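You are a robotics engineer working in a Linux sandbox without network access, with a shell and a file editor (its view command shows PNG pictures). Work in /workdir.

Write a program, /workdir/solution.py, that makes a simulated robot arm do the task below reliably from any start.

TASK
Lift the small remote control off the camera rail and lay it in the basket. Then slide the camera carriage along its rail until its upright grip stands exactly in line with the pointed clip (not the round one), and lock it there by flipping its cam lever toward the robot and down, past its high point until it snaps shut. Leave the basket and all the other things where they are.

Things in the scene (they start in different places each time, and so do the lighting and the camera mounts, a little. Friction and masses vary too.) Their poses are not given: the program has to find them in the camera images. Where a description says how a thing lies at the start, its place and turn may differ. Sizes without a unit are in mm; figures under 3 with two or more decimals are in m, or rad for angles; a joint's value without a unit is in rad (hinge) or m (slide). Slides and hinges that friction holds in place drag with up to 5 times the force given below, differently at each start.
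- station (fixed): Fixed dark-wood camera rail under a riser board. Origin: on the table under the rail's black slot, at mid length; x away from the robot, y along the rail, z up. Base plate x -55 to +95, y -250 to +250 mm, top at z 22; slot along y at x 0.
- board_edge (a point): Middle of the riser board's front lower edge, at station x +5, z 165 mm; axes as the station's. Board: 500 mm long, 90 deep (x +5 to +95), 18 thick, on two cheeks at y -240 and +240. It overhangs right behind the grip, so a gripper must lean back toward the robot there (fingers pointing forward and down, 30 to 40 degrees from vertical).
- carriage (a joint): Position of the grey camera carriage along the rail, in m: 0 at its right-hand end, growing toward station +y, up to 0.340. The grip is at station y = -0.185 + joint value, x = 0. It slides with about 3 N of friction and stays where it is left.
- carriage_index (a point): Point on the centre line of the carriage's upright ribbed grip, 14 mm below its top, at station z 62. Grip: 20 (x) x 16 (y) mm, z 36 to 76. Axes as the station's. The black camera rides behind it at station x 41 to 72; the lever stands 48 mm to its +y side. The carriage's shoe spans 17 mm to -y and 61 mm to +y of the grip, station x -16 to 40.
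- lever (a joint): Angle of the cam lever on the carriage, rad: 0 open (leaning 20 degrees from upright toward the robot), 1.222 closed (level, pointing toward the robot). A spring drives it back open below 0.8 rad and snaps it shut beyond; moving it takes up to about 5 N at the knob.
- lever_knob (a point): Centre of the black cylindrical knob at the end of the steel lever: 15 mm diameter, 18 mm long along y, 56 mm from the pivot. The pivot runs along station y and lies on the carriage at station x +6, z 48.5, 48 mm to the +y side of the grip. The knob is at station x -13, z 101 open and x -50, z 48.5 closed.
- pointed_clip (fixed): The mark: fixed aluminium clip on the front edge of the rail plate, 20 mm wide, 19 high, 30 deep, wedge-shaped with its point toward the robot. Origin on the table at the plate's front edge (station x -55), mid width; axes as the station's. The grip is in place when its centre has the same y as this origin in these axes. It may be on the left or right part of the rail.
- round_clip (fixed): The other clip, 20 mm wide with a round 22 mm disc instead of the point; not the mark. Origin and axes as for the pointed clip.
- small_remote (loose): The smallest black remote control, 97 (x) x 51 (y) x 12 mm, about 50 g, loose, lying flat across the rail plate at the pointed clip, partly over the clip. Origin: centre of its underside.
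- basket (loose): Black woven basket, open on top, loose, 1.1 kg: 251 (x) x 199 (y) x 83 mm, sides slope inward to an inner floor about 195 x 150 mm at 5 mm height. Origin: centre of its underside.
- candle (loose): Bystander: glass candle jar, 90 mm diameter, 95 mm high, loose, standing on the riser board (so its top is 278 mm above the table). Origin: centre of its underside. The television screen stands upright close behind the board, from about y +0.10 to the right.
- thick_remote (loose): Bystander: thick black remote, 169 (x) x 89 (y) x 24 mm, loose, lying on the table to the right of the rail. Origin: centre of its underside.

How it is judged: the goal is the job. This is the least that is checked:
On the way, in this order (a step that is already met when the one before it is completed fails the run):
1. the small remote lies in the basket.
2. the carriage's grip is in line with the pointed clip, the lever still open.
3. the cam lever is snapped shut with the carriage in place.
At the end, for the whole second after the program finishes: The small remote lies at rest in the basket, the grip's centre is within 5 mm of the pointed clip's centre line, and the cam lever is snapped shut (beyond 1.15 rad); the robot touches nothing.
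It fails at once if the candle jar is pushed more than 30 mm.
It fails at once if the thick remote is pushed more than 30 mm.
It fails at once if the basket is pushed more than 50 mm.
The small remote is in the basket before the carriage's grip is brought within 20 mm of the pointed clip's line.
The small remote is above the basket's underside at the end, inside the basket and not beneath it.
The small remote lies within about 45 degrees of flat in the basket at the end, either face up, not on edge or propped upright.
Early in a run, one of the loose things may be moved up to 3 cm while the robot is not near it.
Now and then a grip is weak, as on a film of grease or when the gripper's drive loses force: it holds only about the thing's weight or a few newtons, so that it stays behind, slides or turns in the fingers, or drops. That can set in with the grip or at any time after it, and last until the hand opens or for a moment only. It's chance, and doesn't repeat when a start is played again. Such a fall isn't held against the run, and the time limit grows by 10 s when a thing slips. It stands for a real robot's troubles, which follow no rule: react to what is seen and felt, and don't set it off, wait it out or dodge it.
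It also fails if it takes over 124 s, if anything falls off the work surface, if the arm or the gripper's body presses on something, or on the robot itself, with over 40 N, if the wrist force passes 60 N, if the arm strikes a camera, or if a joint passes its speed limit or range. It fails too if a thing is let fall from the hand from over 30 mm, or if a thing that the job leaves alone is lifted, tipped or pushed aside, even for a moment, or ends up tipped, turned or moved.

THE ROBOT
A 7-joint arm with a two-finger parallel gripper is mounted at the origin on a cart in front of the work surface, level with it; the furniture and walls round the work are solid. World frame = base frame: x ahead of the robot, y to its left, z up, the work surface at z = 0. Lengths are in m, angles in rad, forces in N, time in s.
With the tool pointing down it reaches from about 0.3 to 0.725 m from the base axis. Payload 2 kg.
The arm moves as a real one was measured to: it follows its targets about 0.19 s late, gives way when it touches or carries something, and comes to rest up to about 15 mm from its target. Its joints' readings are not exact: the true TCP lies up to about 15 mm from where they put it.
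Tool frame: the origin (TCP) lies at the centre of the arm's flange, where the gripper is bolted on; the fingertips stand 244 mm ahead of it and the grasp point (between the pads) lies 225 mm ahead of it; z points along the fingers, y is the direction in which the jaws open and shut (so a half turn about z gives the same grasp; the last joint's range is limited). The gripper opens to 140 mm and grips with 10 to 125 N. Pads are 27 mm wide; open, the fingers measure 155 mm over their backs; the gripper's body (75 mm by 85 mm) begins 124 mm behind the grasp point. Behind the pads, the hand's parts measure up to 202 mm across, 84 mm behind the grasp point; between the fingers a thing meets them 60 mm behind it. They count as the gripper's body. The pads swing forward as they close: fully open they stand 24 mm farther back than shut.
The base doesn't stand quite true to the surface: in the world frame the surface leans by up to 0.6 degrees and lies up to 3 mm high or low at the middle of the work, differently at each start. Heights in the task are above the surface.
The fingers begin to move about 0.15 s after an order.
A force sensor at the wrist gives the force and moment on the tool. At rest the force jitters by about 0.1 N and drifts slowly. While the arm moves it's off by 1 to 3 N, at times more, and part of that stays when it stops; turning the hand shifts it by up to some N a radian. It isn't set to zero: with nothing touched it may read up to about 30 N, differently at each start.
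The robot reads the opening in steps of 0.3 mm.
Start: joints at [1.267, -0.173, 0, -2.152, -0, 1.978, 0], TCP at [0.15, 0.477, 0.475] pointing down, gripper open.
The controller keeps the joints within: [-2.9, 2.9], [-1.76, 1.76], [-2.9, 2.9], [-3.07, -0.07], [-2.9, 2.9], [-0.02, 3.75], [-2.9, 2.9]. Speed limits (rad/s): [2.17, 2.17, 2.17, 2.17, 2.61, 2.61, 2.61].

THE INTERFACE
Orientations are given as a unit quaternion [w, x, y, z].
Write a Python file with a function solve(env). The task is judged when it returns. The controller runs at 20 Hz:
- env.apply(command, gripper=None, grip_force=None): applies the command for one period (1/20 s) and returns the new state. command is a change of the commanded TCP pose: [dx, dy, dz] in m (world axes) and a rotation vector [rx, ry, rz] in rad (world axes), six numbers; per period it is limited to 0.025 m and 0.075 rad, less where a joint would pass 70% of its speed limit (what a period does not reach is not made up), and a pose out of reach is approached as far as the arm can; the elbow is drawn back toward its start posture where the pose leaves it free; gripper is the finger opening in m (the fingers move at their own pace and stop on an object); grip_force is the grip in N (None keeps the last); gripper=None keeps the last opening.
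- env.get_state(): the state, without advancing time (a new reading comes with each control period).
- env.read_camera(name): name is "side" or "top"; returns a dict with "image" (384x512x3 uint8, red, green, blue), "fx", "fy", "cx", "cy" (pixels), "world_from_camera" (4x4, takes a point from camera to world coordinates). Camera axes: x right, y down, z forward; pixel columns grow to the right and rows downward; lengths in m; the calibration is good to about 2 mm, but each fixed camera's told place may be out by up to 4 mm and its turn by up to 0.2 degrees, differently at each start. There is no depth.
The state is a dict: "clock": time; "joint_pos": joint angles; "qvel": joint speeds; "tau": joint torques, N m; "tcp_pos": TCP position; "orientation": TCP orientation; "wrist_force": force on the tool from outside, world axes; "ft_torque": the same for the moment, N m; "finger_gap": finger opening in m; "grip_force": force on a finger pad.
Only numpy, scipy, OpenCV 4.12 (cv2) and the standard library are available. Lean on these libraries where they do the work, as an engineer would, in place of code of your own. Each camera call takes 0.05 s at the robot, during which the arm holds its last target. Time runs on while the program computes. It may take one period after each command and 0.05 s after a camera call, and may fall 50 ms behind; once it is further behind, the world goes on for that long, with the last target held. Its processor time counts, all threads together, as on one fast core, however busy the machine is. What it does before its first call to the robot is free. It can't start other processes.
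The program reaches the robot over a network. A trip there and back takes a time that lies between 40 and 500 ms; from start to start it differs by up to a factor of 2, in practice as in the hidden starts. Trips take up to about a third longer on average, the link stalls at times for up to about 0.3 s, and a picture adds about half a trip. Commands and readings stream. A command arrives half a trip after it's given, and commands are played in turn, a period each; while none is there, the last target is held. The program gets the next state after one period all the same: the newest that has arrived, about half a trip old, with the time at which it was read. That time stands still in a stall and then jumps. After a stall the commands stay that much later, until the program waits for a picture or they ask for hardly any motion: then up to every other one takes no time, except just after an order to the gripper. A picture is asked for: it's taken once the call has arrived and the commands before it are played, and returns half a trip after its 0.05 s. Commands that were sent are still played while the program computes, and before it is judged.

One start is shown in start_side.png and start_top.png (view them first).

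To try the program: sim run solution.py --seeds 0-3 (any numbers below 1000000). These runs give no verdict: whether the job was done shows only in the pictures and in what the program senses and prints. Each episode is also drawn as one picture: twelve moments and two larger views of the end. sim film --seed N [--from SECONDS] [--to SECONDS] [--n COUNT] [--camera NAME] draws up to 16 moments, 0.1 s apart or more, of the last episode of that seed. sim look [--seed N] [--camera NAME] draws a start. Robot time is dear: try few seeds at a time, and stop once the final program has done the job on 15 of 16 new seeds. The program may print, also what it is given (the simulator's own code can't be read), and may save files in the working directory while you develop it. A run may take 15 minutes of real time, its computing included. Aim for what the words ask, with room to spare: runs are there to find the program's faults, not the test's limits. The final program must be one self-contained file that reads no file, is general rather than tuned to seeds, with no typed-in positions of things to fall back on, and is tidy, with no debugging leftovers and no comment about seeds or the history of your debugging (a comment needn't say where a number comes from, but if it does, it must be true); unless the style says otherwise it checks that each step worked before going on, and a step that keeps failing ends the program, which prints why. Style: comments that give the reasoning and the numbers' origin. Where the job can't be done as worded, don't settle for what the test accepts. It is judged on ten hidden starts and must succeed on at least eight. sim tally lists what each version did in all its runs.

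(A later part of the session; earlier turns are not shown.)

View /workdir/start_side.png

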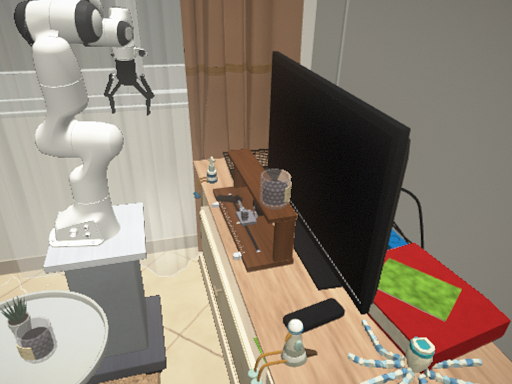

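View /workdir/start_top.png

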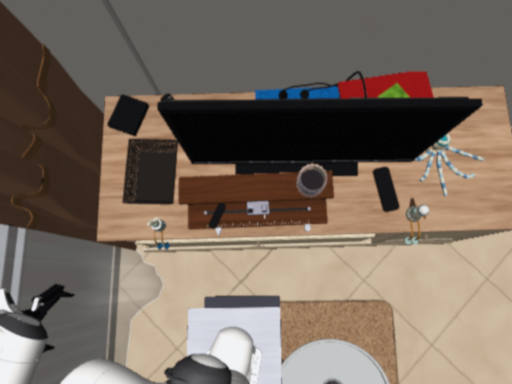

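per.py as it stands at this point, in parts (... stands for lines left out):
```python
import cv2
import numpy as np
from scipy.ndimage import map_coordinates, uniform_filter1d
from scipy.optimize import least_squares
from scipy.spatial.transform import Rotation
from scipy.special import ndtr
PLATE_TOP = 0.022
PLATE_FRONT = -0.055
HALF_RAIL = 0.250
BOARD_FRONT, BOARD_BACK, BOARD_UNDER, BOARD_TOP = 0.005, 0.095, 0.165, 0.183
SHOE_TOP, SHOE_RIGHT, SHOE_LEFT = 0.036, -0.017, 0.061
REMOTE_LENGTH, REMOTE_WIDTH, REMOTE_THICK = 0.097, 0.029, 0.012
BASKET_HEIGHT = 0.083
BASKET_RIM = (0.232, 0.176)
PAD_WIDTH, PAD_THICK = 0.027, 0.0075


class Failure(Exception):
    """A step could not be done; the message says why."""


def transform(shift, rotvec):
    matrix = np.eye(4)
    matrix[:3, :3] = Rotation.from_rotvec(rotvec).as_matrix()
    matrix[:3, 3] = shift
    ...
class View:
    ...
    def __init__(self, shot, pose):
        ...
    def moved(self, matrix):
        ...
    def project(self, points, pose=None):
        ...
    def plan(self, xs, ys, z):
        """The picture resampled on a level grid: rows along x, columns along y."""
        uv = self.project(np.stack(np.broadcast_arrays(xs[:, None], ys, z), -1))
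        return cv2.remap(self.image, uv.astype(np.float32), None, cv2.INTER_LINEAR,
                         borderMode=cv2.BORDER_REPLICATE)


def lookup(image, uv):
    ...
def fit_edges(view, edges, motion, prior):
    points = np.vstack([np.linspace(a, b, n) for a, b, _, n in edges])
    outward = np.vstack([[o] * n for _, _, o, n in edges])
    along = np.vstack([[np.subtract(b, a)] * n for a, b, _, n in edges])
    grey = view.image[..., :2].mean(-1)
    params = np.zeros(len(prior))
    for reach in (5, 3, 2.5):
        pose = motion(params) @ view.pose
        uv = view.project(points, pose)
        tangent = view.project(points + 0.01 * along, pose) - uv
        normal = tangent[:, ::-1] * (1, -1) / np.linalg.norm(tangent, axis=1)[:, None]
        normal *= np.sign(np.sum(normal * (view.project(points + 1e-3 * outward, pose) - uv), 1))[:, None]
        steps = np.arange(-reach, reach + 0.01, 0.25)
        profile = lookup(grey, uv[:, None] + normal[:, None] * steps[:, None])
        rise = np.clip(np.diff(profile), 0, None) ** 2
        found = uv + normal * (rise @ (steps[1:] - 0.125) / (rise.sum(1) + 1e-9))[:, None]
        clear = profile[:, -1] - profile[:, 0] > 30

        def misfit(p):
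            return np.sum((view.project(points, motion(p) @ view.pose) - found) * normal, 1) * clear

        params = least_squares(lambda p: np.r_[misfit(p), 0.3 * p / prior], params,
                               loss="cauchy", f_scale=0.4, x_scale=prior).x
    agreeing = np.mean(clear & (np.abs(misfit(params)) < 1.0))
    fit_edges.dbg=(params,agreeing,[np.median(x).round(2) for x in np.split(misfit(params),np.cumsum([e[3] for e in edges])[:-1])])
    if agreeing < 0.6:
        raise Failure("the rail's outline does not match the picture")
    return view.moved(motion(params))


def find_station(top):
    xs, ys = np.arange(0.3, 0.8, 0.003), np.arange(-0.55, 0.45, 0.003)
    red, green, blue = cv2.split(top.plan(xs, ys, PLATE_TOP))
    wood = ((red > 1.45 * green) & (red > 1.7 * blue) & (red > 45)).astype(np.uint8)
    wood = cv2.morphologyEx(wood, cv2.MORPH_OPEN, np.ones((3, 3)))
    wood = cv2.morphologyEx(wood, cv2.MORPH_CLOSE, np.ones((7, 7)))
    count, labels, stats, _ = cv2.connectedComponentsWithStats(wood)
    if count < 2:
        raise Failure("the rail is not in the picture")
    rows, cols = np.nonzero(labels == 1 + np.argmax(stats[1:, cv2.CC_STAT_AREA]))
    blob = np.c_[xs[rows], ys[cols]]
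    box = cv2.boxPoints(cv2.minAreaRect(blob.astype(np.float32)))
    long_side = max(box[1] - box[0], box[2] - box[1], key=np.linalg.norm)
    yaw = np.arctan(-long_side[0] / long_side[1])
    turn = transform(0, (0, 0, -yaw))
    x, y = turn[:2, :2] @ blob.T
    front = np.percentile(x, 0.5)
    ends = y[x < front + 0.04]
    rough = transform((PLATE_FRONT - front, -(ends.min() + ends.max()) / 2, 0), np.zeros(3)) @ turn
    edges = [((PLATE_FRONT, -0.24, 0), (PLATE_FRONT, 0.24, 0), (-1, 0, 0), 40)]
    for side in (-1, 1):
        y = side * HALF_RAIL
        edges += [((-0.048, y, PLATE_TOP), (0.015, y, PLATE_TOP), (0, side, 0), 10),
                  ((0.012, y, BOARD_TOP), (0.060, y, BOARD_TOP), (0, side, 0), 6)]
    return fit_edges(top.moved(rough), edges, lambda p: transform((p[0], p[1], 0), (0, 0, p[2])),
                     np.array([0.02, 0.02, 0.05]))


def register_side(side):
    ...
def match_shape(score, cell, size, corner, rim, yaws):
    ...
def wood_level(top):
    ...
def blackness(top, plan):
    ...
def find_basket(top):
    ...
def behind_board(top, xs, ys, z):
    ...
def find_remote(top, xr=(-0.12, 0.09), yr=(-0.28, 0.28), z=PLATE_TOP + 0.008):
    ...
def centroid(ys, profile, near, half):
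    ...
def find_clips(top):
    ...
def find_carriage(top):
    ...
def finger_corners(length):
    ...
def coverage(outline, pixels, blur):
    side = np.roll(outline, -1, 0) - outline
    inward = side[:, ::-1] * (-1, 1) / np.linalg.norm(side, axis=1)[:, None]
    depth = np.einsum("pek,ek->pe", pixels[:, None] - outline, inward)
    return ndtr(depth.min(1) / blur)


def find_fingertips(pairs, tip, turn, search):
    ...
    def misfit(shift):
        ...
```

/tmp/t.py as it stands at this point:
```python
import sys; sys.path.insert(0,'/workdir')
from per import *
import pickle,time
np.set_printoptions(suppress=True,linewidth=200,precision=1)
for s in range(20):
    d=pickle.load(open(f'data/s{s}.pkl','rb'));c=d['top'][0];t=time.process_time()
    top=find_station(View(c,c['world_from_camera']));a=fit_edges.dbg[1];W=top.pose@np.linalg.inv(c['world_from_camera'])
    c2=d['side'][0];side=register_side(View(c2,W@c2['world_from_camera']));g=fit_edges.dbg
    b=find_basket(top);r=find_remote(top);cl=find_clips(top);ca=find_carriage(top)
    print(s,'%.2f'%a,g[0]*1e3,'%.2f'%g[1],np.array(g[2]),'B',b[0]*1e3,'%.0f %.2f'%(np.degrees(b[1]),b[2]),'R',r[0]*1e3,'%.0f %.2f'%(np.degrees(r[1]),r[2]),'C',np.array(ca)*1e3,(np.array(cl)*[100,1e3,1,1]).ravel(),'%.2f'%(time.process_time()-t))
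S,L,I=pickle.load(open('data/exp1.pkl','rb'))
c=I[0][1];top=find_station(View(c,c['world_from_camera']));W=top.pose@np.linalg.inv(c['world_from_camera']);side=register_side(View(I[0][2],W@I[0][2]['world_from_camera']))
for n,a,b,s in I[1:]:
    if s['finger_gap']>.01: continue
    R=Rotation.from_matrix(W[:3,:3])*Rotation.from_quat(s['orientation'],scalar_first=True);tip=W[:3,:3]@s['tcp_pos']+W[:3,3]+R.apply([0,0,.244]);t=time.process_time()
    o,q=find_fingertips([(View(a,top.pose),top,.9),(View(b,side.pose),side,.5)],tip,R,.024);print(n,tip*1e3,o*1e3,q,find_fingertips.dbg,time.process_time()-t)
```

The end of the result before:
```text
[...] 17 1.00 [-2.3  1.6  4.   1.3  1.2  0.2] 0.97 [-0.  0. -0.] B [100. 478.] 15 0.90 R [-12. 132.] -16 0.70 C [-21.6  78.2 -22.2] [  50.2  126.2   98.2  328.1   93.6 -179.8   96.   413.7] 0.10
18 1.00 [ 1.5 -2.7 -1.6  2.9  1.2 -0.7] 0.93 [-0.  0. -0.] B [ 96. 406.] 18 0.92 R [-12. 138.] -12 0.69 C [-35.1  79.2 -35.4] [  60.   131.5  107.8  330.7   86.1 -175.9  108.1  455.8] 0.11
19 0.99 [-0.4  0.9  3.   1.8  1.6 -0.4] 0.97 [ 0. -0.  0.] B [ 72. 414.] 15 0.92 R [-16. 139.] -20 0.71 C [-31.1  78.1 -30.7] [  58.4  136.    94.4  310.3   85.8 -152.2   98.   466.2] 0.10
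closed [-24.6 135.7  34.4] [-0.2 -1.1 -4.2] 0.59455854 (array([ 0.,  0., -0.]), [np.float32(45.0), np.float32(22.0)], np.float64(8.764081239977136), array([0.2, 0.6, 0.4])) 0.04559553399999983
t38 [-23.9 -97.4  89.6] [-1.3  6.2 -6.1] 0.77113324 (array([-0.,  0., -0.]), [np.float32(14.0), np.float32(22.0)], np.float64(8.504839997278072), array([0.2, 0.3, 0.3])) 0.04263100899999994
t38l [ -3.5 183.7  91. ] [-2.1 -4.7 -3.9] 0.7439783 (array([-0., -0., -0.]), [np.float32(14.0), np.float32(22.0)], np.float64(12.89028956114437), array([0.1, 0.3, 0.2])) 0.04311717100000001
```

```bash
cd /workdir; cat > solution.py <<'E'
"""Put the small remote in the basket, slide the carriage to the pointed clip, lock it.

Everything is worked out in the station's frame (x away from the robot, y along the rail,
z up), as the cameras see it. The joint readings put the fingers up to 15 mm wrong, by an
amount that changes along the rail, so the fingertips are sighted in both pictures before
each delicate move. Lengths are in m; those without a remark are from the task's text.
"""
import cv2
import numpy as np
from scipy.ndimage import map_coordinates, uniform_filter1d
from scipy.optimize import least_squares
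from scipy.spatial.transform import Rotation
from scipy.special import ndtr

PERIOD = 0.05
ARM_LAG = 0.19

PLATE_TOP, PLATE_FRONT, PLATE_BACK, HALF_RAIL = 0.022, -0.055, 0.095, 0.250
BOARD_FRONT, BOARD_UNDER, BOARD_TOP, CANDLE_TOP = 0.005, 0.165, 0.183, 0.278
SHOE_TOP, SHOE_RIGHT, SHOE_LEFT = 0.036, -0.017, 0.061
GRIP_WIDTH = 0.016
PIVOT_X, LEVER_Y, PIVOT_Z = 0.006, 0.048, 0.0485
LEVER_LENGTH, KNOB_RADIUS = 0.056, 0.0075
LEVER_OPEN, LEVER_SHUT = np.radians(20), np.radians(90)  # from upright
REMOTE_LENGTH, REMOTE_THICK = 0.097, 0.012
BASKET_HEIGHT, BASKET_FLOOR = 0.083, 0.005
# Measured in the pictures, where both are narrower than the sizes in the task's text.
REMOTE_WIDTH = 0.029
BASKET_RIM = (0.232, 0.176)

TIP = np.array([0, 0, 0.244])  # "tip" is where the shut fingers end, whatever the opening
PAD_WIDTH = 0.027
PAD_THICK = 0.0075  # (155 mm over the backs - 140 mm opening) / 2

# Tip height for passing over the carriage: 26 mm above the open lever's knob, while a held
# remote stays about 20 mm below the board.
CRUISE = 0.135
UP = np.array([0.0, 0.0, 1.0])


class Failure(Exception):
    """A step could not be done; the message says why."""


class Bump(Failure):
    """The hand met something on a path that should have been free."""


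# ---------------------------------------------------------------- geometry

def transform(shift, rotvec):
    matrix = np.eye(4)
    matrix[:3, :3] = Rotation.from_rotvec(rotvec).as_matrix()
    matrix[:3, 3] = shift
    return matrix


def hand_turn(lean, yaw):
    """Fingers down, then pointed `lean` toward the heading `yaw`; the jaws stay level."""
    return Rotation.from_euler("ZYX", np.stack(np.broadcast_arrays(yaw, -lean, np.pi), -1))


def hand_pose(tip, lean_degrees, yaw=0.0):
    return np.r_[tip, np.radians(lean_degrees), yaw]


def pad_setback(gap):
    """The pads swing on an arc, 24 mm back at 140 mm open; a parabola is within 2 mm of it."""
    return 0.024 * (gap / 0.140) ** 2


def knob_centre(carriage, angle):
    return np.array([PIVOT_X - LEVER_LENGTH * np.sin(angle), carriage + LEVER_Y,
                     PIVOT_Z + LEVER_LENGTH * np.cos(angle)])


def board_clearance(pose, gap):
    """Room between the hand and a wall through the board's front edge, up to the candle's top."""
    knuckles = 0.101 - 0.27 * (0.140 - gap)  # 202 mm across when open, about 127 mm shut
    boxes = [(PAD_WIDTH / 2, gap / 2 + 0.013, 0.0, 0.07), (0.02, knuckles, 0.07, 0.145),
             (0.0375, 0.0425, 0.143, 0.244)]
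    outline = [(x, side * y, -back) for x, y, start, end in boxes for side in (-1, 1)
               for back in np.linspace(start, end, 12)]
    x, y, z = (pose[:3] + hand_turn(*pose[3:]).apply(outline)).T
    level = (z > BOARD_UNDER - 0.01) & (z < CANDLE_TOP + 0.01) & (np.abs(y) < HALF_RAIL + 0.03)
    return BOARD_FRONT - x[level].max(initial=-np.inf)


def kept_clear(pose, gap, margin=0.015):
    """The pose, drawn back along its heading as far as the board requires."""
    short = max(0.0, margin - board_clearance(pose, gap))
    return pose - short * np.array([1, np.tan(pose[4]), 0, 0, 0])


# ---------------------------------------------------------------- seeing

class View:
    """A picture and the pose of its camera."""

    def __init__(self, shot, pose):
        self.shot, self.pose = shot, pose
        self.image = shot["image"].astype(np.float32)

    def moved(self, matrix):
        return View(self.shot, matrix @ self.pose)

    def project(self, points, pose=None):
        pose = self.pose if pose is None else pose
        p = (np.asarray(points) - pose[:3, 3]) @ pose[:3, :3]
        s = self.shot
        return p[..., :2] / p[..., 2:] * (s["fx"], s["fy"]) + (s["cx"], s["cy"])

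    def plan(self, xs, ys, z):
        """The picture resampled on a level grid: rows along x, columns along y."""
        uv = self.project(np.stack(np.broadcast_arrays(xs[:, None], ys, z), -1))
        return cv2.remap(self.image, uv.astype(np.float32), None, cv2.INTER_LINEAR,
                         borderMode=cv2.BORDER_REPLICATE)

    def wood_level(self):
        """Red value of the rail's plate: the yardstick for this start's lighting."""
        xs, ys = np.arange(-0.04, -0.01, 0.004), np.arange(-0.24, 0.24, 0.004)
        return np.median(self.plan(xs, ys, PLATE_TOP)[..., 0])


def lookup(image, uv):
    return map_coordinates(image, [uv[..., 1], uv[..., 0]], order=1, mode="nearest")


def fit_edges(view, edges, motion, spread):
    """Move the camera until the given dark-to-light edges lie on those in its picture.

    An edge is (start, end, direction of the light side, samples). `motion` turns the
    parameters into a transform, and `spread` is how large each is expected to be.
    """
    points = np.vstack([np.linspace(a, b, n) for a, b, _, n in edges])
    outward = np.vstack([[light] * n for _, _, light, n in edges])
    along = np.vstack([[np.subtract(b, a)] * n for a, b, _, n in edges])
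    grey = view.image[..., :2].mean(-1)
    params = np.zeros(len(spread))
    for reach in (5, 3, 2.5):  # pixels searched to either side
        pose = motion(params) @ view.pose
        uv = view.project(points, pose)
        tangent = view.project(points + 0.01 * along, pose) - uv
        normal = tangent[:, ::-1] * (1, -1) / np.linalg.norm(tangent, axis=1)[:, None]
        light = view.project(points + 0.001 * outward, pose) - uv
        normal *= np.sign(np.sum(normal * light, 1))[:, None]
        steps = np.arange(-reach, reach + 0.01, 0.25)
        profile = lookup(grey, uv[:, None] + normal[:, None] * steps[:, None])
        rise = np.clip(np.diff(profile), 0, None) ** 2
        found = uv + normal * (rise @ (steps[1:] - 0.125) / (rise.sum(1) + 1e-9))[:, None]
        clear = profile[:, -1] - profile[:, 0] > 30

        def misfit(p):
            return np.sum((view.project(points, motion(p) @ view.pose) - found) * normal, 1) * clear

        params = least_squares(lambda p: np.r_[misfit(p), 0.3 * p / spread], params,
                               loss="cauchy", f_scale=0.4, x_scale=spread).x
    if np.mean(clear & (np.abs(misfit(params)) < 1.0)) < 0.5:
        raise Failure("the rail's outline does not match the picture")
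    return view.moved(motion(params))


def find_station(top):
    """Take the top view from the world frame to the station's.

    The largest red-brown patch within reach gives a first guess, its edges the rest.
    """
    xs, ys = np.arange(0.3, 0.8, 0.003), np.arange(-0.55, 0.45, 0.003)
    red, green, blue = cv2.split(top.plan(xs, ys, PLATE_TOP))
    wood = ((red > 1.45 * green) & (red > 1.7 * blue) & (red > 45)).astype(np.uint8)
    wood = cv2.morphologyEx(wood, cv2.MORPH_OPEN, np.ones((3, 3)))
    wood = cv2.morphologyEx(wood, cv2.MORPH_CLOSE, np.ones((7, 7)))
    count, labels, stats, _ = cv2.connectedComponentsWithStats(wood)
    if count < 2:
        raise Failure("the rail is not in the picture")
    rows, cols = np.nonzero(labels == 1 + np.argmax(stats[1:, cv2.CC_STAT_AREA]))
    patch = np.c_[xs[rows], ys[cols]]
    box = cv2.boxPoints(cv2.minAreaRect(patch.astype(np.float32)))
    long_side = max(box[1] - box[0], box[2] - box[1], key=np.linalg.norm)
    unturn = transform(0, (0, 0, np.arctan(long_side[0] / long_side[1])))
    x, y = unturn[:2, :2] @ patch.T
    front = np.percentile(x, 0.5)
    ends = y[x < front + 0.04]
    centre = transform((PLATE_FRONT - front, -(ends.min() + ends.max()) / 2, 0), np.zeros(3))

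    edges = [((PLATE_FRONT, -0.24, 0), (PLATE_FRONT, 0.24, 0), (-1, 0, 0), 40)]
    for side in (-1, 1):
        y = side * HALF_RAIL
        edges += [((-0.048, y, PLATE_TOP), (0.015, y, PLATE_TOP), (0, side, 0), 10),
                  ((0.012, y, BOARD_TOP), (0.060, y, BOARD_TOP), (0, side, 0), 6)]
    return fit_edges(top.moved(centre @ unturn), edges,
                     lambda p: transform((p[0], p[1], 0), (0, 0, p[2])), np.array([0.02, 0.02, 0.05]))


def align_side(side):
    """Make the side view agree with the top view, using the plate's outline on the table."""
    edges = [((PLATE_FRONT, -0.24, 0), (PLATE_FRONT, 0.24, 0), (-1, 0, 0), 30),
             ((-0.048, HALF_RAIL, PLATE_TOP), (0.010, HALF_RAIL, PLATE_TOP), (0, 1, 0), 15),
             ((-0.048, -HALF_RAIL, 0), (0.085, -HALF_RAIL, 0), (0, -1, 0), 15)]
    return fit_edges(side, edges, lambda p: transform(p[:3], p[3:]),
                     np.array([0.005, 0.005, 0.005, 0.007, 0.003, 0.003]))


def match_shape(score, xs, ys, size, corner, rim, yaws):
    """Place a rounded rectangle where `score` (-1 to 1) is high inside it and low around it.

    Returns centre, yaw and quality (1 for a perfect match, 0 on an even ground).
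    """
    cell = xs[1] - xs[0]
    half = int((np.hypot(*size) / 2 + rim) / cell) + 1
    x, y = np.mgrid[-half:half + 1, -half:half + 1] * cell
    padded = np.pad(score.astype(np.float32), half)
    matches = []
    for yaw in yaws:
        c, s = np.cos(yaw), np.sin(yaw)
        a = np.abs(c * x + s * y) - size[0] / 2 + corner
        b = np.abs(c * y - s * x) - size[1] / 2 + corner
        outside = np.hypot(a.clip(0), b.clip(0)) + np.maximum(a, b).clip(None, 0) - corner
        inner = np.clip(0.5 - outside / cell, 0, 1)
        ring = np.clip(0.5 - (outside - rim) / cell, 0, 1) - inner
        kernel = (inner / inner.sum() - ring / ring.sum()).astype(np.float32) / 2
        _, quality, _, (col, row) = cv2.minMaxLoc(cv2.matchTemplate(padded, kernel, cv2.TM_CCORR))
        matches.append((np.array([xs[row], ys[col]]), yaw, quality))
    return max(matches, key=lambda match: match[2])


def find_basket(top):
    """Centre and yaw of the basket, a dark rectangle on the light table left of the rail."""
    xs, ys = np.arange(-0.12, 0.40, 0.004), np.arange(HALF_RAIL - 0.02, 0.80, 0.004)
    dark = np.clip(3 * (1.25 - top.plan(xs, ys, BASKET_HEIGHT)[..., 0] / top.wood_level()), -1, 1)
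    centre, yaw, quality = match_shape(dark, xs, ys, BASKET_RIM, 0.005, 0.02,
                                       np.radians(np.arange(-60, 61, 3)))
    if quality < 0.55:
        raise Failure("the basket is not to be seen")
    return centre, yaw


def match_remote(score_at, x_range, y_range):
    """Match the remote's outline coarsely within the ranges, then finely around the result."""
    yaws = np.radians(np.arange(-90, 90, 10))
    for cell in (0.004, 0.001):
        xs, ys = np.arange(*x_range, cell), np.arange(*y_range, cell)
        centre, yaw, quality = match_shape(score_at(xs, ys), xs, ys, (REMOTE_LENGTH, REMOTE_WIDTH),
                                           0.012, 0.010, yaws)
        x_range, y_range = centre[:, None] + (-0.07, 0.07)
        yaws = yaw + np.radians(np.arange(-7.5, 8, 1.5))
    return centre, yaw, quality


def find_remote(top, x_range, y_range):
    """Centre and yaw of the remote on the plate or the table, or None."""
    z, eye, wood = PLATE_TOP + 0.008, top.pose[:3, 3], top.wood_level()

    def black(xs, ys):
        # What the board hides counts neither for nor against.
        k = (eye[2] - BOARD_UNDER) / (eye[2] - z)
        x, y = eye[0] + k * (xs - eye[0]), eye[1] + k * (ys - eye[1])
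        hidden = (x[:, None] > BOARD_FRONT - 0.003) & (np.abs(y) < HALF_RAIL + 0.003)
        return np.clip((0.68 - top.plan(xs, ys, z)[..., 0] / wood) / 0.2, -1, 1) * ~hidden

    centre, yaw, quality = match_remote(black, x_range, y_range)
    print("DBG remote", centre.round(3), round(np.degrees(yaw)), round(quality, 2))
    return (centre, yaw) if quality > 0.42 else None


def find_remote_in_basket(top, basket):
    """Centre and yaw of the remote lying flat on the basket's floor, or None.

    Both are black, but the remote is the darker. On edge or upright it would not fill
    its outline.
    """
    centre, yaw = basket

    def darker(xs, ys):
        dx, dy = xs[:, None] - centre[0], ys - centre[1]
        along, across = dx * np.cos(yaw) + dy * np.sin(yaw), dy * np.cos(yaw) - dx * np.sin(yaw)
        floor = (np.abs(along) < 0.095) & (np.abs(across) < 0.070)
        red = top.plan(xs, ys, BASKET_FLOOR + REMOTE_THICK)[..., 0]
        return np.clip((np.median(red[floor]) - red - 5) / 4, -1, 1) * floor

    spot, turn, quality = match_remote(darker, *(centre[:, None] + (-0.12, 0.12)))
    print("DBG in basket", spot.round(3), round(np.degrees(turn)), round(quality, 2))
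    return (spot, turn) if quality > 0.55 else None


def peak_centre(ys, profile, near, half):
    """Centroid of the hump in `profile` within `half` of `near`."""
    for _ in range(3):
        inside = np.abs(ys - near) < half
        weight = np.clip(profile[inside] - 0.2 * profile[inside].max(), 0, None) + 1e-9
        near = weight @ ys[inside] / weight.sum()
    return near


def find_mark(top):
    """The y of the pointed clip: of the two grey spots before the plate, the one that tapers."""
    xs, ys = np.arange(-0.083, -0.058, 0.001), np.arange(-0.22, 0.22, 0.0005)
    # Top (z 19 mm) and sides both show, so the outline is taken a little below the top.
    red, _, blue = cv2.split(top.plan(xs, ys, 0.014))
    metal = blue - np.median(blue / red) * red  # zero on wood, whatever its grain
    profile = metal[8:].mean(0)
    clips = []
    for half in (ys < 0, ys > 0):
        y = peak_centre(ys, profile, ys[np.argmax(uniform_filter1d(profile, 30) * half)], 0.018)
        patch = metal[:, np.abs(ys - y) < 0.016]
        clips.append((patch[6:14].sum() / patch[17:].sum(), y, patch.max()))
    (taper, y, contrast), (other_taper, _, _) = sorted(clips)
    print("DBG clips", np.round(sorted(clips), 4).tolist())
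    if contrast < 30 or other_taper - taper < 0.1:
        raise Failure("the pointed clip cannot be told from the round one")
    return y


def shoe_profile(top):
    """Blue along the rail behind the grip, where the grey shoe stands out from the wood."""
    ys = np.arange(-0.24, 0.24, 0.0005)
    return ys, top.plan(np.arange(0.016, 0.027, 0.002), ys, SHOE_TOP - 0.003)[..., 2].mean(0)


def find_carriage(top):
    """The y of the grip, from both ends of the shoe and the white pointer in line with it."""
    ys, blue = shoe_profile(top)
    length = SHOE_LEFT - SHOE_RIGHT
    middle = ys[np.argmax(uniform_filter1d(blue, round(length / (ys[1] - ys[0]))))]
    right = peak_centre(ys, np.gradient(blue), middle - length / 2, 0.008) - SHOE_RIGHT
    left = peak_centre(ys, -np.gradient(blue), middle + length / 2, 0.008) - SHOE_LEFT
    strip = top.plan(np.arange(-0.028, -0.020, 0.001), ys, PLATE_TOP + 0.002)[..., 2].mean(0)
    pointer = peak_centre(ys, strip - np.median(strip), (left + right) / 2, 0.010)
    print("DBG carriage", np.round([right, left, pointer], 4))
    if abs(left - right) > 0.005:
        raise Failure("the carriage is not to be seen")
    return np.median([left, right, pointer])


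def find_held_carriage(top, near):
    """The y of the grip from the shoe's left end, which the hand on the grip leaves in view."""
    ys, blue = shoe_profile(top)
    fall = -np.gradient(blue)
    edge = ys[np.argmax(fall * (np.abs(ys - near - SHOE_LEFT) < 0.02))]
    return peak_centre(ys, fall, edge, 0.008) - SHOE_LEFT


def lever_is_shut(views, carriage):
    """Whether the black knob shows at its shut place rather than at its open one."""
    def red(angle):
        return sum(lookup(v.image[..., 0], v.project(knob_centre(carriage, angle)[None]))[0]
                   / v.wood_level() for v in views) / len(views)

    print("DBG lever", red(LEVER_SHUT), red(LEVER_OPEN))
    return red(LEVER_SHUT) < min(0.6, red(LEVER_OPEN))


def depth_inside(outline, pixels):
    """How far inside a convex outline (in cv2.convexHull's order) each pixel lies."""
    sides = np.roll(outline, -1, 0) - outline
    inward = sides[:, ::-1] * (-1, 1) / np.linalg.norm(sides, axis=1)[:, None]
    return np.einsum("pek,ek->pe", pixels[:, None] - outline, inward).min(1)


class FingerSighting:
    """The ends of the two black fingers in one picture, against one taken without the hand."""

    HALF = 20  # pixels around the tip that are used

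    def __init__(self, view, empty, blur, tip, turn, gap):
        self.view, self.blur, self.tip = view, blur, tip
        # The fingers thicken by about a tenth of the way back from their ends.
        self.fingers = [tip + turn.apply([(x, side * (gap / 2 + y), -back - pad_setback(gap))
                                          for back in (0, 0.06) for y in (0, PAD_THICK + 0.1 * back)
                                          for x in (-PAD_WIDTH / 2, PAD_WIDTH / 2)])
                        for side in (-1, 1)]
        self.hulls = [cv2.convexHull(view.project(f).astype(np.float32), returnPoints=False).ravel()
                      for f in self.fingers]

        # Only pixels on or near the last 30 mm: farther back the links join the outline.
        self.uv = view.project(tip)
        span = np.arange(-self.HALF, self.HALF + 1)
        pixels = np.stack(np.meshgrid(span, span), -1).reshape(-1, 2)
        back = view.project(tip - turn.apply((0, 0, 0.03))) - self.uv
        near = self.depth(np.zeros(3), pixels + self.uv) > -3.5
        self.pixels = pixels[near & (pixels @ back < back @ back)]

        self.seen, ground = view.image[..., 0], empty.image[..., 0]
        self.ground = ground * np.median(self.seen / (ground + 1e-3))
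        u, v = self.uv.astype(int)
        window = np.s_[max(v - 25, 0):v + 25, max(u - 25, 0):u + 25]
        darkened = self.seen[window][self.seen[window] < self.ground[window] - 20]
        if darkened.size < 20:
            raise Failure("the fingers are not to be seen")
        self.black = np.percentile(darkened, 20)
        # The white wrist may hide a finger; such pixels say nothing.
        wrist = cv2.morphologyEx((self.seen > self.ground + 25).astype(np.uint8), cv2.MORPH_OPEN,
                                 np.ones((2, 2)))
        self.usable = cv2.dilate(wrist, np.ones((5, 5))) == 0

    def depth(self, shift, pixels):
        return np.max([depth_inside(self.view.project(f + shift)[hull], pixels)
                       for f, hull in zip(self.fingers, self.hulls)], 0)

    def votes(self, shifts):
        """For each shift, how much finger shows inside the outline and ground around it."""
        finger = np.abs(self.seen - self.ground) - np.abs(self.seen - self.black)
        kernel = np.zeros((2 * self.HALF + 1,) * 2, np.float32)
        depth = self.depth(np.zeros(3), self.pixels + self.uv)
        kernel[tuple((self.pixels + self.HALF).T[::-1])] = 2 * ndtr(depth / self.blur) - 1
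        match = cv2.filter2D(np.clip(finger / 40, -1, 1) * self.usable, -1, kernel / len(self.pixels))
        return lookup(match, self.view.project(self.tip + shifts))

    def misfit(self, shift, around):
        """Grey levels by which the fingers, painted onto the ground, miss the picture."""
        pixels = self.pixels + np.round(self.view.project(self.tip + around)).astype(int)
        cover = ndtr(self.depth(shift, pixels) / self.blur)
        at = tuple(pixels.T[::-1])
        return (self.ground[at] * (1 - cover) + self.black * cover - self.seen[at]) * self.usable[at]


def find_fingertips(views, empty_views, tip, turn, gap):
    """The shift from `tip`, where the readings put the fingers, to where they are seen."""
    blurs = (0.9, 0.5)  # pixels; the top picture is the softer
    sightings = [FingerSighting(view, empty, blur, tip, turn, gap)
                 for view, empty, blur in zip(views, empty_views, blurs)]
    steps = np.arange(-0.026, 0.027, 0.002)  # 15 mm from the joints, the rest from the cameras
    shifts = np.stack(np.meshgrid(steps, steps, steps), -1).reshape(-1, 3)
    votes = np.mean([s.votes(shifts) for s in sightings], 0)
    if votes.max() < 0.25:
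        raise Failure("the fingers are not to be seen")
    start = shifts[np.argmax(votes)]
    fit = least_squares(lambda shift: np.concatenate([s.misfit(shift, start) for s in sightings]),
                        start, loss="soft_l1", f_scale=8.0, x_scale=0.001)
    print("DBG sight", (fit.x * 1e3).round(1), start * 1e3, votes.max().round(2), np.sqrt(np.mean(fit.fun**2)).round(1))
    return fit.x


# ---------------------------------------------------------------- moving

class Arm:
    """Moves the fingertips through poses (x, y, z, lean, yaw) in the station's frame."""

    def __init__(self, env, station_from_world, trip):
        self.env = env
        self.frame = Rotation.from_matrix(station_from_world[:3, :3])
        self.origin = station_from_world[:3, 3]
        self.lag = ARM_LAG + trip  # from giving a command to reading its result
        self.gain = 0.6 * PERIOD / self.lag  # of the error, per period: settles without swinging
        self.bias = np.zeros(3)  # seen tip - tip by the readings
        self.state = env.get_state()
        yaw, pitch, _ = self.turn.as_euler("ZYX")
        self.pose = np.r_[self.tip, -pitch, yaw]  # where the commands so far should take it
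        self.zero_force()

    @property
    def turn(self):
        return self.frame * Rotation.from_quat(self.state["orientation"], scalar_first=True)

    @property
    def tip(self):
        return self.frame.apply(self.state["tcp_pos"]) + self.origin + self.turn.apply(TIP) + self.bias

    @property
    def force(self):
        return self.frame.apply(self.state["wrist_force"] - self.force_zero)

    @property
    def gap(self):
        return self.state["finger_gap"]

    def zero_force(self):
        self.force_zero = np.array(self.state["wrist_force"])

    def step(self, pose=None, nudge=0.0, twist=(0.0, 0.0, 0.0), **gripper):
        """One period: on to `pose`, plus corrections that make up for errors of the arm."""
        pose = self.pose if pose is None else pose
        old, new = hand_turn(*self.pose[3:]), Rotation.from_rotvec(twist) * hand_turn(*pose[3:])
        shift = pose[:3] - self.pose[:3] + nudge - new.apply(TIP) + old.apply(TIP)
        command = self.frame.inv().apply([shift, (new * old.inv()).as_rotvec()])
        self.state = self.env.apply(command.ravel(), **gripper)
        self.pose = pose

    def hold(self, seconds):
        for _ in range(round(seconds / PERIOD)):
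            self.step()

    def rest(self):
        """Wait until the last command has been played and the hand stands still."""
        self.hold(self.lag)
        for _ in range(10):
            tip, clock = self.tip, self.state["clock"]
            self.hold(0.15)
            if self.state["clock"] > clock and np.linalg.norm(self.tip - tip) < 0.0006:
                break

    def path(self, waypoints, speed):
        """One pose per period through the waypoints, with the corners and ends rounded off."""
        knots = np.vstack([self.pose, *waypoints])
        legs = np.diff(knots, axis=0)
        times = np.maximum(np.linalg.norm(legs[:, :3], axis=1) / speed,
                           np.linalg.norm(legs[:, 3:], axis=1) / 0.5)  # rad/s
        times = np.r_[0, np.cumsum(times + 1e-6)]
        ticks = np.arange(-0.2, times[-1] + 0.25, PERIOD)
        poses = np.transpose([np.interp(ticks, times, column) for column in knots.T])
        return uniform_filter1d(poses, 7, axis=0, mode="nearest")[1:]

    def check_free(self, limit):
        if np.linalg.norm(self.force) > limit:
            raise Bump(f"the hand met something at {np.round(self.tip, 3)}")

    def travel(self, waypoints, speed, until=None):
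        """Follow a path through free space. Returns True if `until()` ended it early."""
        self.zero_force()
        for pose in self.path(waypoints, speed):
            self.step(pose)
            self.check_free(20)
            if until and until():
                return True
        return False

    def approach(self, pose, speed, touch=None, limit=12):
        """Go straight to `pose`, steering against sideways errors.

        With `touch` (N), stops when something pushes back that hard and returns True.
        """
        way = pose[:3] - self.pose[:3]
        way /= np.linalg.norm(way) + 1e-9
        self.zero_force()
        for next_pose in [*self.path([pose], speed), *[pose] * round(self.lag / PERIOD)]:
            error = pose[:3] - self.tip
            self.step(next_pose, self.gain * (error - way * (error @ way)))
            if touch and -self.force @ way > touch:
                return True
            self.check_free(limit)
        return False

    def settle(self, tolerance=0.0015):
        """Work off what is left between the hand and its pose; joint friction leaves some mm."""
        self.zero_force()
        for _ in range(round(3.0 / PERIOD)):
            error = self.pose[:3] - self.tip
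            twist = (hand_turn(*self.pose[3:]) * self.turn.inv()).as_rotvec()
            if np.linalg.norm(error) < tolerance and np.linalg.norm(twist) < 0.025:
                break
            self.step(nudge=self.gain * error, twist=0.5 * self.gain * twist)
            self.check_free(15)
        print("DBG settle", _, (error * 1e3).round(1), np.degrees(twist).round(1))

    def back_off(self):
        """Leave whatever was met the way the fingers point, after the commands on their way."""
        self.hold(self.lag)
        away = self.tip - 0.03 * self.turn.apply((0, 0, 1))
        for pose in self.path([np.r_[away, self.pose[3:]]], 0.06):
            self.step(pose)
        self.rest()

    def jaws(self, gap, force, wait=True):
        """Order an opening. Waiting, it is approached gently, so as not to knock anything."""
        if not wait:
            self.step(gripper=gap, grip_force=force)
            return
        for order in np.linspace(self.gap, gap, 2 + int(abs(gap - self.gap) / 0.004))[1:]:
            self.step(gripper=order, grip_force=force)
        self.hold(self.lag + 0.15)


# ---------------------------------------------------------------- the job

class Job:
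    # In front of the table, left of the rail: from here the arm hides neither rail nor basket.
    PARK = hand_pose((-0.15, 0.36, 0.21), 12)
    # The lean is kept as small as the board allows. From about 25 degrees on, low over the
    # plate, the wrist is stretched straight and the elbow is near its limit.
    SIGHT_LEAN = 26  # enough for the fingers to show beyond the wrist from above
    GRIP_LEAN = 20
    HOOK_LEAN = 32

    def __init__(self, env):
        self.env = env
        start = env.get_state()["clock"]
        shots = [env.read_camera(name) for name in ("top", "side")]
        # A picture takes 0.05 s and about one and a half trips.
        trip = np.clip(((env.get_state()["clock"] - start) / 2 - 0.05) / 1.3, 0.1, 0.7)
        top, side = (View(shot, shot["world_from_camera"]) for shot in shots)
        self.top = find_station(top)
        station_from_world = self.top.pose @ np.linalg.inv(top.pose)
        self.side = align_side(side.moved(station_from_world))
        self.empty = (self.top, self.side)  # the latest pictures with the hand out of the way
        self.basket = find_basket(self.top)
        self.arm = Arm(env, station_from_world, trip)
        print("DBG trip", trip, np.linalg.inv(station_from_world)[:2, 3])

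    def say(self, text):
        print(f"{self.arm.state['clock']:5.1f} s  {text}")

    def look_top(self):
        return View(self.env.read_camera("top"), self.top.pose)

    def look(self):
        return self.look_top(), View(self.env.read_camera("side"), self.side.pose)

    def sight_fingers(self):
        """Correct the arm's readings by the cameras. Returns the pictures."""
        arm = self.arm
        arm.rest()
        views = self.look()
        arm.step()
        shift = find_fingertips(views, self.empty, arm.tip - arm.bias, arm.turn, arm.gap) - arm.bias
        arm.bias = arm.bias + shift
        arm.pose = np.r_[arm.tip, arm.pose[3:]]
        return views

    def route(self, goal):
        """Waypoints to a hovering pose: along the rail in front of the board and the knob."""
        here = self.arm.pose
        lane = [hand_pose((-0.055, y, 0.15), 18) for y in np.clip((here[1], goal[1]), -0.25, 0.22)]
        if abs(here[1] - goal[1]) < 0.02:
            return [goal]
        if here[1] > HALF_RAIL and goal[1] > HALF_RAIL:
            return [goal]
        return [*lane, goal]

    def park(self):
        """Get the arm out of the way and take fresh pictures."""
        self.arm.travel(self.route(self.PARK), 0.2)
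        self.arm.hold(ARM_LAG)
        self.empty = self.look()
        self.basket = find_basket(self.empty[0])

    # ------------------------------------------------------------ the remote

    def stow_remote(self):
        for attempt in range(4):
            remote = find_remote(self.empty[0], (-0.13, 0.30), (-0.28, 0.70))
            if remote is None:
                raise Failure("the remote lies neither flat in the basket nor anywhere in sight")
            try:
                if self.pick_remote(*remote):
                    self.carry_remote()
            except Bump as bump:
                self.say(bump)
                self.arm.back_off()
            self.park()
            if find_remote_in_basket(self.empty[0], self.basket):
                self.say("the remote lies in the basket")
                return
        raise Failure("the remote did not get into the basket in four tries")

    def pick_remote(self, centre, yaw):
        arm, gap = self.arm, 0.065
        # Sight the fingers 150 mm to the side, where the wrist leaves the remote in view:
        # it may have been moved since the last picture.
        y = np.clip(centre[1] - 0.15 * np.sign(centre[1]), -0.1, 0.1)
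        arm.jaws(gap, 20, wait=False)
        via = [self.PARK] if arm.pose[1] > self.PARK[1] + 0.05 else []
        arm.travel(via + self.route(hand_pose((-0.03, y, 0.14), self.SIGHT_LEAN)), 0.22)
        top, _ = self.sight_fingers()
        centre, yaw = find_remote(top, *(centre[:, None] + (-0.085, 0.085))) or (centre, yaw)
        self.basket = find_basket(top)

        # Grasp at the middle, where its weight has no lever on the pads.
        on_plate = centre[0] > PLATE_FRONT - 0.02 and abs(centre[1]) < HALF_RAIL + 0.02
        ground = PLATE_TOP if on_plate else 0.0
        yaw = np.clip(yaw, -0.8, 0.8)
        for lean in range(14, 23, 2):
            grasp = hand_pose((*centre, ground + PAD_WIDTH / 2 * np.sin(np.radians(lean))), lean, yaw)
            if board_clearance(grasp, gap) > 0.015:
                break
        grasp = kept_clear(grasp, gap)

        def above(height):
            return kept_clear(grasp + (0, 0, height, 0, 0), gap)

        lift = CRUISE - grasp[2]
        self.say(f"grasping the remote at {np.round(grasp[:2], 3)}, lean {lean}")
        arm.travel([kept_clear(np.r_[arm.pose[0], grasp[1], CRUISE, grasp[3:]], gap, 0.025)], 0.15)
        arm.travel([above(0.75 * lift), above(0.5 * lift), above(0.025)], 0.09)
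        arm.rest()
        arm.settle(0.003)
        # The remote is only 12 mm thick: feel for the ground, then lift the pads by as much
        # as they swing forward in closing.
        if not arm.approach(grasp - (0, 0, 0.022, 0, 0), 0.018, touch=4):
            raise Bump("the fingers found no ground beside the remote")
        contact = arm.tip
        print("DBG touch", (contact - grasp[:3] + pad_setback(gap) * UP * np.cos(grasp[3])) * 1e3)
        arm.travel([np.r_[arm.pose[:2], contact[2] + pad_setback(gap) - 0.002, grasp[3:]]], 0.04)
        arm.jaws(0.01, 40)
        self.say(f"gap {arm.gap * 1e3:.1f} mm")
        print("DBG closed", (arm.tip - contact) * 1e3, arm.force)
        self.held_height = arm.tip[2] - ground  # of the tip over the remote's underside
        held = self.holding()
        if not held:
            arm.jaws(gap, 20)
        arm.travel([above(0.025), above(0.5 * lift), above(0.75 * lift), above(lift)], 0.07)
        return held

    def holding(self):
        return 0.6 * REMOTE_WIDTH < self.arm.gap < 1.5 * REMOTE_WIDTH

    def carry_remote(self):
        """Over the plate as far as possible, so that a dropped remote stays on the table."""
        arm, (centre, yaw) = self.arm, self.basket
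        lean = np.degrees(arm.pose[3])
        spot = centre - 0.01 * np.array([np.cos(yaw), np.sin(yaw)])
        way = [hand_pose((-0.025, 0.12, CRUISE), lean),
               hand_pose((-0.060, 0.19, CRUISE), lean),  # its far end clears board and cheek
               hand_pose((-0.060, 0.33, 0.18), lean)]  # over the 120 mm ornament on the table
        way = [pose for pose in way if pose[1] > arm.pose[1] + 0.02]
        if arm.travel([*way, hand_pose((*spot, 0.17), lean, yaw), hand_pose((*spot, 0.12), lean, yaw)],
                      0.16, until=lambda: not self.holding()):
            self.say("the remote has slipped out of the fingers")
            arm.rest()
            arm.travel([np.r_[arm.pose[:2], max(arm.pose[2], CRUISE), arm.pose[3:]]], 0.1)
            return

        # Set it down by feel, holding it lightly so that it can lie flat if it has turned.
        floor = BASKET_FLOOR + self.held_height
        arm.travel([hand_pose((*spot, floor + 0.05), lean, yaw)], 0.1)
        arm.jaws(0.01, 12, wait=False)
        arm.rest()
        arm.approach(hand_pose((*spot, floor - 0.03), lean, yaw), 0.025, touch=4, limit=20)
        contact = arm.tip
        print("DBG floor", (contact[2] - floor) * 1e3, arm.gap)
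        arm.travel([np.r_[arm.pose[:2], contact[2], arm.pose[3:]]], 0.05)
        arm.jaws(0.06, 12)
        arm.travel([hand_pose((*spot, 0.17), lean, yaw)], 0.15)

    # ------------------------------------------------------------ the carriage

    def align_carriage(self, mark):
        carriage = find_carriage(self.empty[0])
        for attempt in range(4):
            try:
                self.slide(carriage, mark)
            except Bump as bump:
                self.say(bump)
                self.arm.back_off()
            carriage = self.inspect(mark)
            self.say(f"the grip is {(carriage - mark) * 1e3:+.1f} mm from the mark")
            if abs(carriage - mark) < 0.002:
                return carriage
        raise Failure("the carriage did not come in line with the mark in four tries")

    def inspect(self, mark):
        """Step aside, toward the nearer end of the rail, and measure the carriage."""
        arm = self.arm
        y = arm.pose[1] + (0.16 if mark > 0 else -0.10)
        arm.travel([hand_pose((-0.045, arm.pose[1], CRUISE + 0.01), 18),
                    hand_pose((-0.07, y, 0.16), 18)], 0.15)
        arm.hold(ARM_LAG)
        self.empty = self.look()
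        return find_carriage(self.empty[0])

    def slide(self, carriage, mark):
        # Open just so far that the left finger passes midway between grip and lever.
        arm, gap = self.arm, 0.034
        arm.jaws(gap, 20, wait=False)
        arm.travel(self.route(hand_pose((-0.025, carriage, CRUISE), self.SIGHT_LEAN)), 0.2)
        self.sight_fingers()
        hover = hand_pose((-0.022, carriage, 0.118), self.GRIP_LEAN)
        arm.travel([hover], 0.05)
        arm.rest()
        arm.settle()
        # The tips end 19 mm down the 40 mm grip, clear of the shoe.
        arm.approach(hand_pose((0.0, carriage, 0.056), self.GRIP_LEAN), 0.04)
        arm.settle(0.003)
        arm.zero_force()
        arm.jaws(0.006, 50)
        self.say(f"gap {arm.gap * 1e3:.1f} mm")
        if abs(arm.gap - GRIP_WIDTH) < 0.005:
            self.drag(carriage, mark)
        arm.jaws(gap, 20)
        arm.pose = np.r_[arm.tip, arm.pose[3:]]
        arm.approach(np.r_[arm.pose[:3] + (-0.028, 0, CRUISE - 0.01 - arm.pose[2]), arm.pose[3:]], 0.06)

    def drag(self, carriage, mark):
        """Pull the held carriage to the mark in shrinking steps, measuring after each.

        The arm is a spring of about 1 N/mm, so the carriage trails the command by its
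        friction and then follows each further step in the same direction.
        """
        arm = self.arm
        offset = carriage - arm.tip[1]
        stride = np.sign(mark - carriage) * max(abs(mark - carriage) - 0.006, 0.002)
        for _ in range(8):
            for pose in arm.path([arm.pose + (0, stride, 0, 0, 0)], 0.06):
                # Yield across the rail to forces beyond the sensor's error in motion.
                across = (arm.force - np.clip(arm.force, -4, 4)) * (1, 0, 1)
                arm.step(pose, arm.gain * across * 0.0007)
                arm.check_free(40)
                if abs(arm.gap - GRIP_WIDTH) > 0.007:
                    break
            arm.hold(0.35)
            top = self.look_top()
            arm.step()
            before, carriage = carriage, find_held_carriage(top, arm.tip[1] + offset)
            error = mark - carriage
            print("DBG drag", round(stride * 1e3, 1), "err", round(error * 1e3, 1), "by reading", round((mark - arm.tip[1] - offset) * 1e3, 1), "lag", round((arm.pose[1] - arm.tip[1]) * 1e3, 1), arm.force.round(1), round(arm.gap, 4))
            offset = carriage - arm.tip[1]
            if abs(error) < 0.0008 or abs(arm.gap - GRIP_WIDTH) > 0.007:
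                break
            stuck = abs(carriage - before) < 0.0004
            stride = 0.85 * error + np.sign(error) * 0.002 * stuck
        # Take the load off, or the hand would spring against the carriage when it opens.
        arm.travel([arm.pose + (0, 0.8 * (arm.tip[1] - arm.pose[1]), 0, 0, 0)], 0.04)
        print("DBG unload", (arm.hold(arm.lag), arm.force.round(1)))

    # ------------------------------------------------------------ the lever

    def lock_lever(self, carriage, mark):
        for attempt in range(3):
            try:
                self.flip(carriage)
            except Bump as bump:
                self.say(bump)
                self.arm.back_off()
            carriage = self.inspect(mark)
            shut = lever_is_shut(self.empty, carriage)
            self.say(f"the lever is {'shut' if shut else 'open'}, "
                     f"the grip {(carriage - mark) * 1e3:+.1f} mm from the mark")
            if shut and abs(carriage - mark) > 0.005:
                raise Failure("the carriage moved off the mark while being locked")
            if shut:
                return
            if abs(carriage - mark) > 0.002:
                carriage = self.align_carriage(mark)
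        raise Failure("the lever did not snap shut in three tries")

    def flip(self, carriage):
        """Reach behind the knob with shut fingers and draw it down along its arc."""
        arm = self.arm

        def behind_knob(angle, lean, clear, past):
            t = np.radians(lean)
            ahead, down = np.array([np.cos(t), 0, np.sin(t)]), np.array([np.sin(t), 0, -np.cos(t)])
            tip = knob_centre(carriage, angle) + (KNOB_RADIUS + clear + PAD_WIDTH / 2) * ahead
            return hand_pose(tip + past * down, lean)

        # Knob and board leave the fingers 15 mm of play; 5 of it go to the knob's side.
        arm.jaws(0.034, 20, wait=False)
        arm.travel(self.route(behind_knob(LEVER_OPEN, self.HOOK_LEAN, -0.012, -0.032)), 0.15)
        self.sight_fingers()
        arm.jaws(0.0, 30, wait=False)
        arm.travel([behind_knob(LEVER_OPEN, self.HOOK_LEAN, 0.005, -0.016)], 0.05)
        arm.rest()
        arm.settle()
        arm.approach(behind_knob(LEVER_OPEN, self.HOOK_LEAN, 0.005, 0.011), 0.03)
        arm.settle(0.0025)

        # The high point is 66 degrees from upright; the path goes on to 82, as the arm gives way.
        arm.zero_force()
        arc = [behind_knob(np.radians(angle), lean, 0, 0.010)
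               for angle, lean in zip(np.linspace(20, 82, 8), np.linspace(self.HOOK_LEAN, 22, 8))]
        for pose in [*arm.path(arc, 0.035), *[arc[-1]] * round(0.3 / PERIOD)]:
            arm.step(pose, arm.gain * (pose[1] - arm.tip[1]) * np.array([0, 1, 0]))
            arm.check_free(25)
        arm.travel([arm.pose + (-0.015, 0, 0.07, 0, 0)], 0.08)


def solve(env):
    try:
        job = Job(env)
        job.stow_remote()
        mark = find_mark(job.empty[0])  # only now: the remote lay over it
        carriage = job.align_carriage(mark)
        job.lock_lever(carriage, mark)
        job.say("done")
    except Failure as failure:
        print(f"Stopped: {failure}")
E
cat > dev.py <<'E'
import sys; sys.path.insert(0,'/workdir')
import pickle,time,numpy as np,traceback
import solution
class Log:
    def __init__(s,e): s.e=e;s.L=[];s.I=[]
    def get_state(s): return s.e.get_state()
    def apply(s,c,**k):
        r=s.e.apply(c,**k);s.L.append((np.array(c),k,r));return r
    def read_camera(s,n):
        r=s.e.read_camera(n);s.I.append((n,r,len(s.L)));return r
def solve(env):
    e=Log(env)
    try: solution.solve(e)
    except Exception: print(traceback.format_exc())
    f=f'data/r_{time.time():.3f}.pkl';print(f);pickle.dump((e.L,e.I),open(f,'wb'))
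E
cat > run.sh <<'E'
#!/bin/bash
sim run ${2:-dev.py} --seeds $1 > /tmp/o.txt; cat /tmp/o.txt
python3 - <<'P'
import re,os
for s,f in re.findall(r'seed (\d+):.*?(data/r_\S+)',open('/tmp/o.txt').read(),re.S):
    if os.path.exists(f): os.rename(f,f'data/run{s}.pkl')
P
E
chmod +x run.sh
cat > /tmp/t.py <<'E'
import sys; sys.path.insert(0,'/workdir')
from solution import *
import pickle,time
np.set_printoptions(suppress=True,linewidth=200,precision=3)
for s in range(20):
    d=pickle.load(open(f'data/s{s}.pkl','rb'));c=d['top'][0];t=time.process_time()
    top=find_station(View(c,c['world_from_camera']));b=find_basket(top)
    r=find_remote(top,(-.13,.3),(-.28,.7));find_remote_in_basket(top,b)
S,L,I=pickle.load(open('data/exp1.pkl','rb'))
c=I[0][1];top=find_station(View(c,c['world_from_camera']));W=top.pose@np.linalg.inv(c['world_from_camera']);side=align_side(View(I[0][2],W@I[0][2]['world_from_camera']))
for n,a,b,s in I[1:]:
    R=Rotation.from_matrix(W[:3,:3])*Rotation.from_quat(s['orientation'],scalar_first=True);tip=W[:3,:3]@s['tcp_pos']+W[:3,3]+R.apply([0,0,.244]);t=time.process_time()
    print(n,end=' ');find_fingertips([View(a,top.pose),View(b,side.pose)],[top,side],tip,R,s['finger_gap'])
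for yaw in (0,-.25,-.55):
  for lean in (14,18,22): print(yaw,lean,np.array([board_clearance(hand_pose((-.015,0,z),lean,yaw),.065) for z in (.026,.05,.08,.11,.135)]))
print(hand_turn(.3,.2).as_matrix())
E
python3 /tmp/t.py
```

```text
DBG remote [-0.026 -0.149] -7 0.76
DBG in basket [-0.033  0.406] -78 0.22
DBG remote [-0.013 -0.183] -28 0.73
DBG in basket [0.195 0.314] 12 0.22
DBG remote [-0.014 -0.162] -4 0.74
DBG in basket [-0.012  0.5  ] -84 0.23
DBG remote [-0.016 -0.173] -24 0.79
DBG in basket [0.146 0.358] 15 0.22
DBG remote [-0.014 -0.156] -6 0.69
DBG in basket [-0.004  0.433] -80 0.21
DBG remote [-0.01   0.132] -22 0.72
DBG in basket [-0.015  0.468] -78 0.18
DBG remote [-0.011  0.139] -32 0.7
DBG in basket [0.005 0.438] -80 0.18
DBG remote [-0.019 -0.166] -3 0.77
DBG in basket [-0.02   0.432] -93 0.23
DBG remote [-0.024  0.131] -25 0.81
DBG in basket [0.026 0.402] 82 0.21
DBG remote [-0.013  0.15 ] -23 0.74
DBG in basket [0.271 0.496] -78 0.18
DBG remote [-0.014 -0.147] -30 0.75
DBG in basket [0.043 0.555] 8 0.18
DBG remote [-0.022  0.137] -13 0.75
DBG in basket [-0.023  0.464] -83 0.24
DBG remote [-0.022 -0.156] -18 0.81
DBG in basket [0.024 0.444] -92 0.22
DBG remote [-0.019 -0.146] -18 0.75
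DBG in basket [0.116 0.402] 12 0.18
DBG remote [-0.014  0.129] -25 0.74
DBG in basket [0.052 0.463] -83 0.2
DBG remote [-0.01   0.111] -22 0.71
DBG in basket [-0.003  0.419] -74 0.18
DBG remote [-0.015 -0.149] -15 0.71
DBG in basket [-0.008  0.448] -90 0.23
DBG remote [-0.012  0.132] -16 0.7
DBG in basket [0.098 0.393] 18 0.17
DBG remote [-0.012  0.138] -12 0.69
DBG in basket [0.135 0.335] 20 0.19
DBG remote [-0.016  0.139] -20 0.71
DBG in basket [0.011 0.485] 16 0.18
left DBG sight [ -4.8 -15.8   2.2] [ -4. -22.   4.] 0.65 21.1
low DBG sight [-1.2 -1.5 -5.4] [ -6. -24.   8.] 0.65 8.1
touch DBG sight [ 2.  -1.8 -3.3] [ 4. -2. -6.] 0.69 12.6
closed DBG sight [-0.2 -1.2 -4.1] [-2.  2. -4.] 0.55 9.8
right DBG sight [-0.4  6.1 -7.6] [-0.  6. -8.] 0.72 30.0
rightlow DBG sight [-0.8  7.2 -6.9] [-0.  6. -6.] 0.58 19.2
t38 DBG sight [-1.4  5.8 -6. ] [-2.  6. -6.] 0.76 8.9
t38l DBG sight [-2.1 -4.8 -3.8] [-2. -6. -4.] 0.74 13.7
0 14 [0.018 0.018 0.018 0.018 0.012]
0 18 [0.029 0.029 0.025 0.021 0.013]
0 22 [0.039 0.039 0.03  0.024 0.015]
-0.25 14 [ 0.008  0.006 -0.001 -0.002 -0.002]
-0.25 18 [0.018 0.013 0.005 0.003 0.002]
-0.25 22 [0.028 0.022 0.01  0.007 0.004]
-0.55 14 [-0.012 -0.017 -0.023 -0.024 -0.024]
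-0.55 18 [-0.004 -0.011 -0.018 -0.02  -0.02 ]
-0.55 22 [ 0.004 -0.003 -0.013 -0.016 -0.016]
[[ 0.936  0.199  0.29 ]
 [ 0.19  -0.98   0.059]
 [ 0.296  0.    -0.955]]
```

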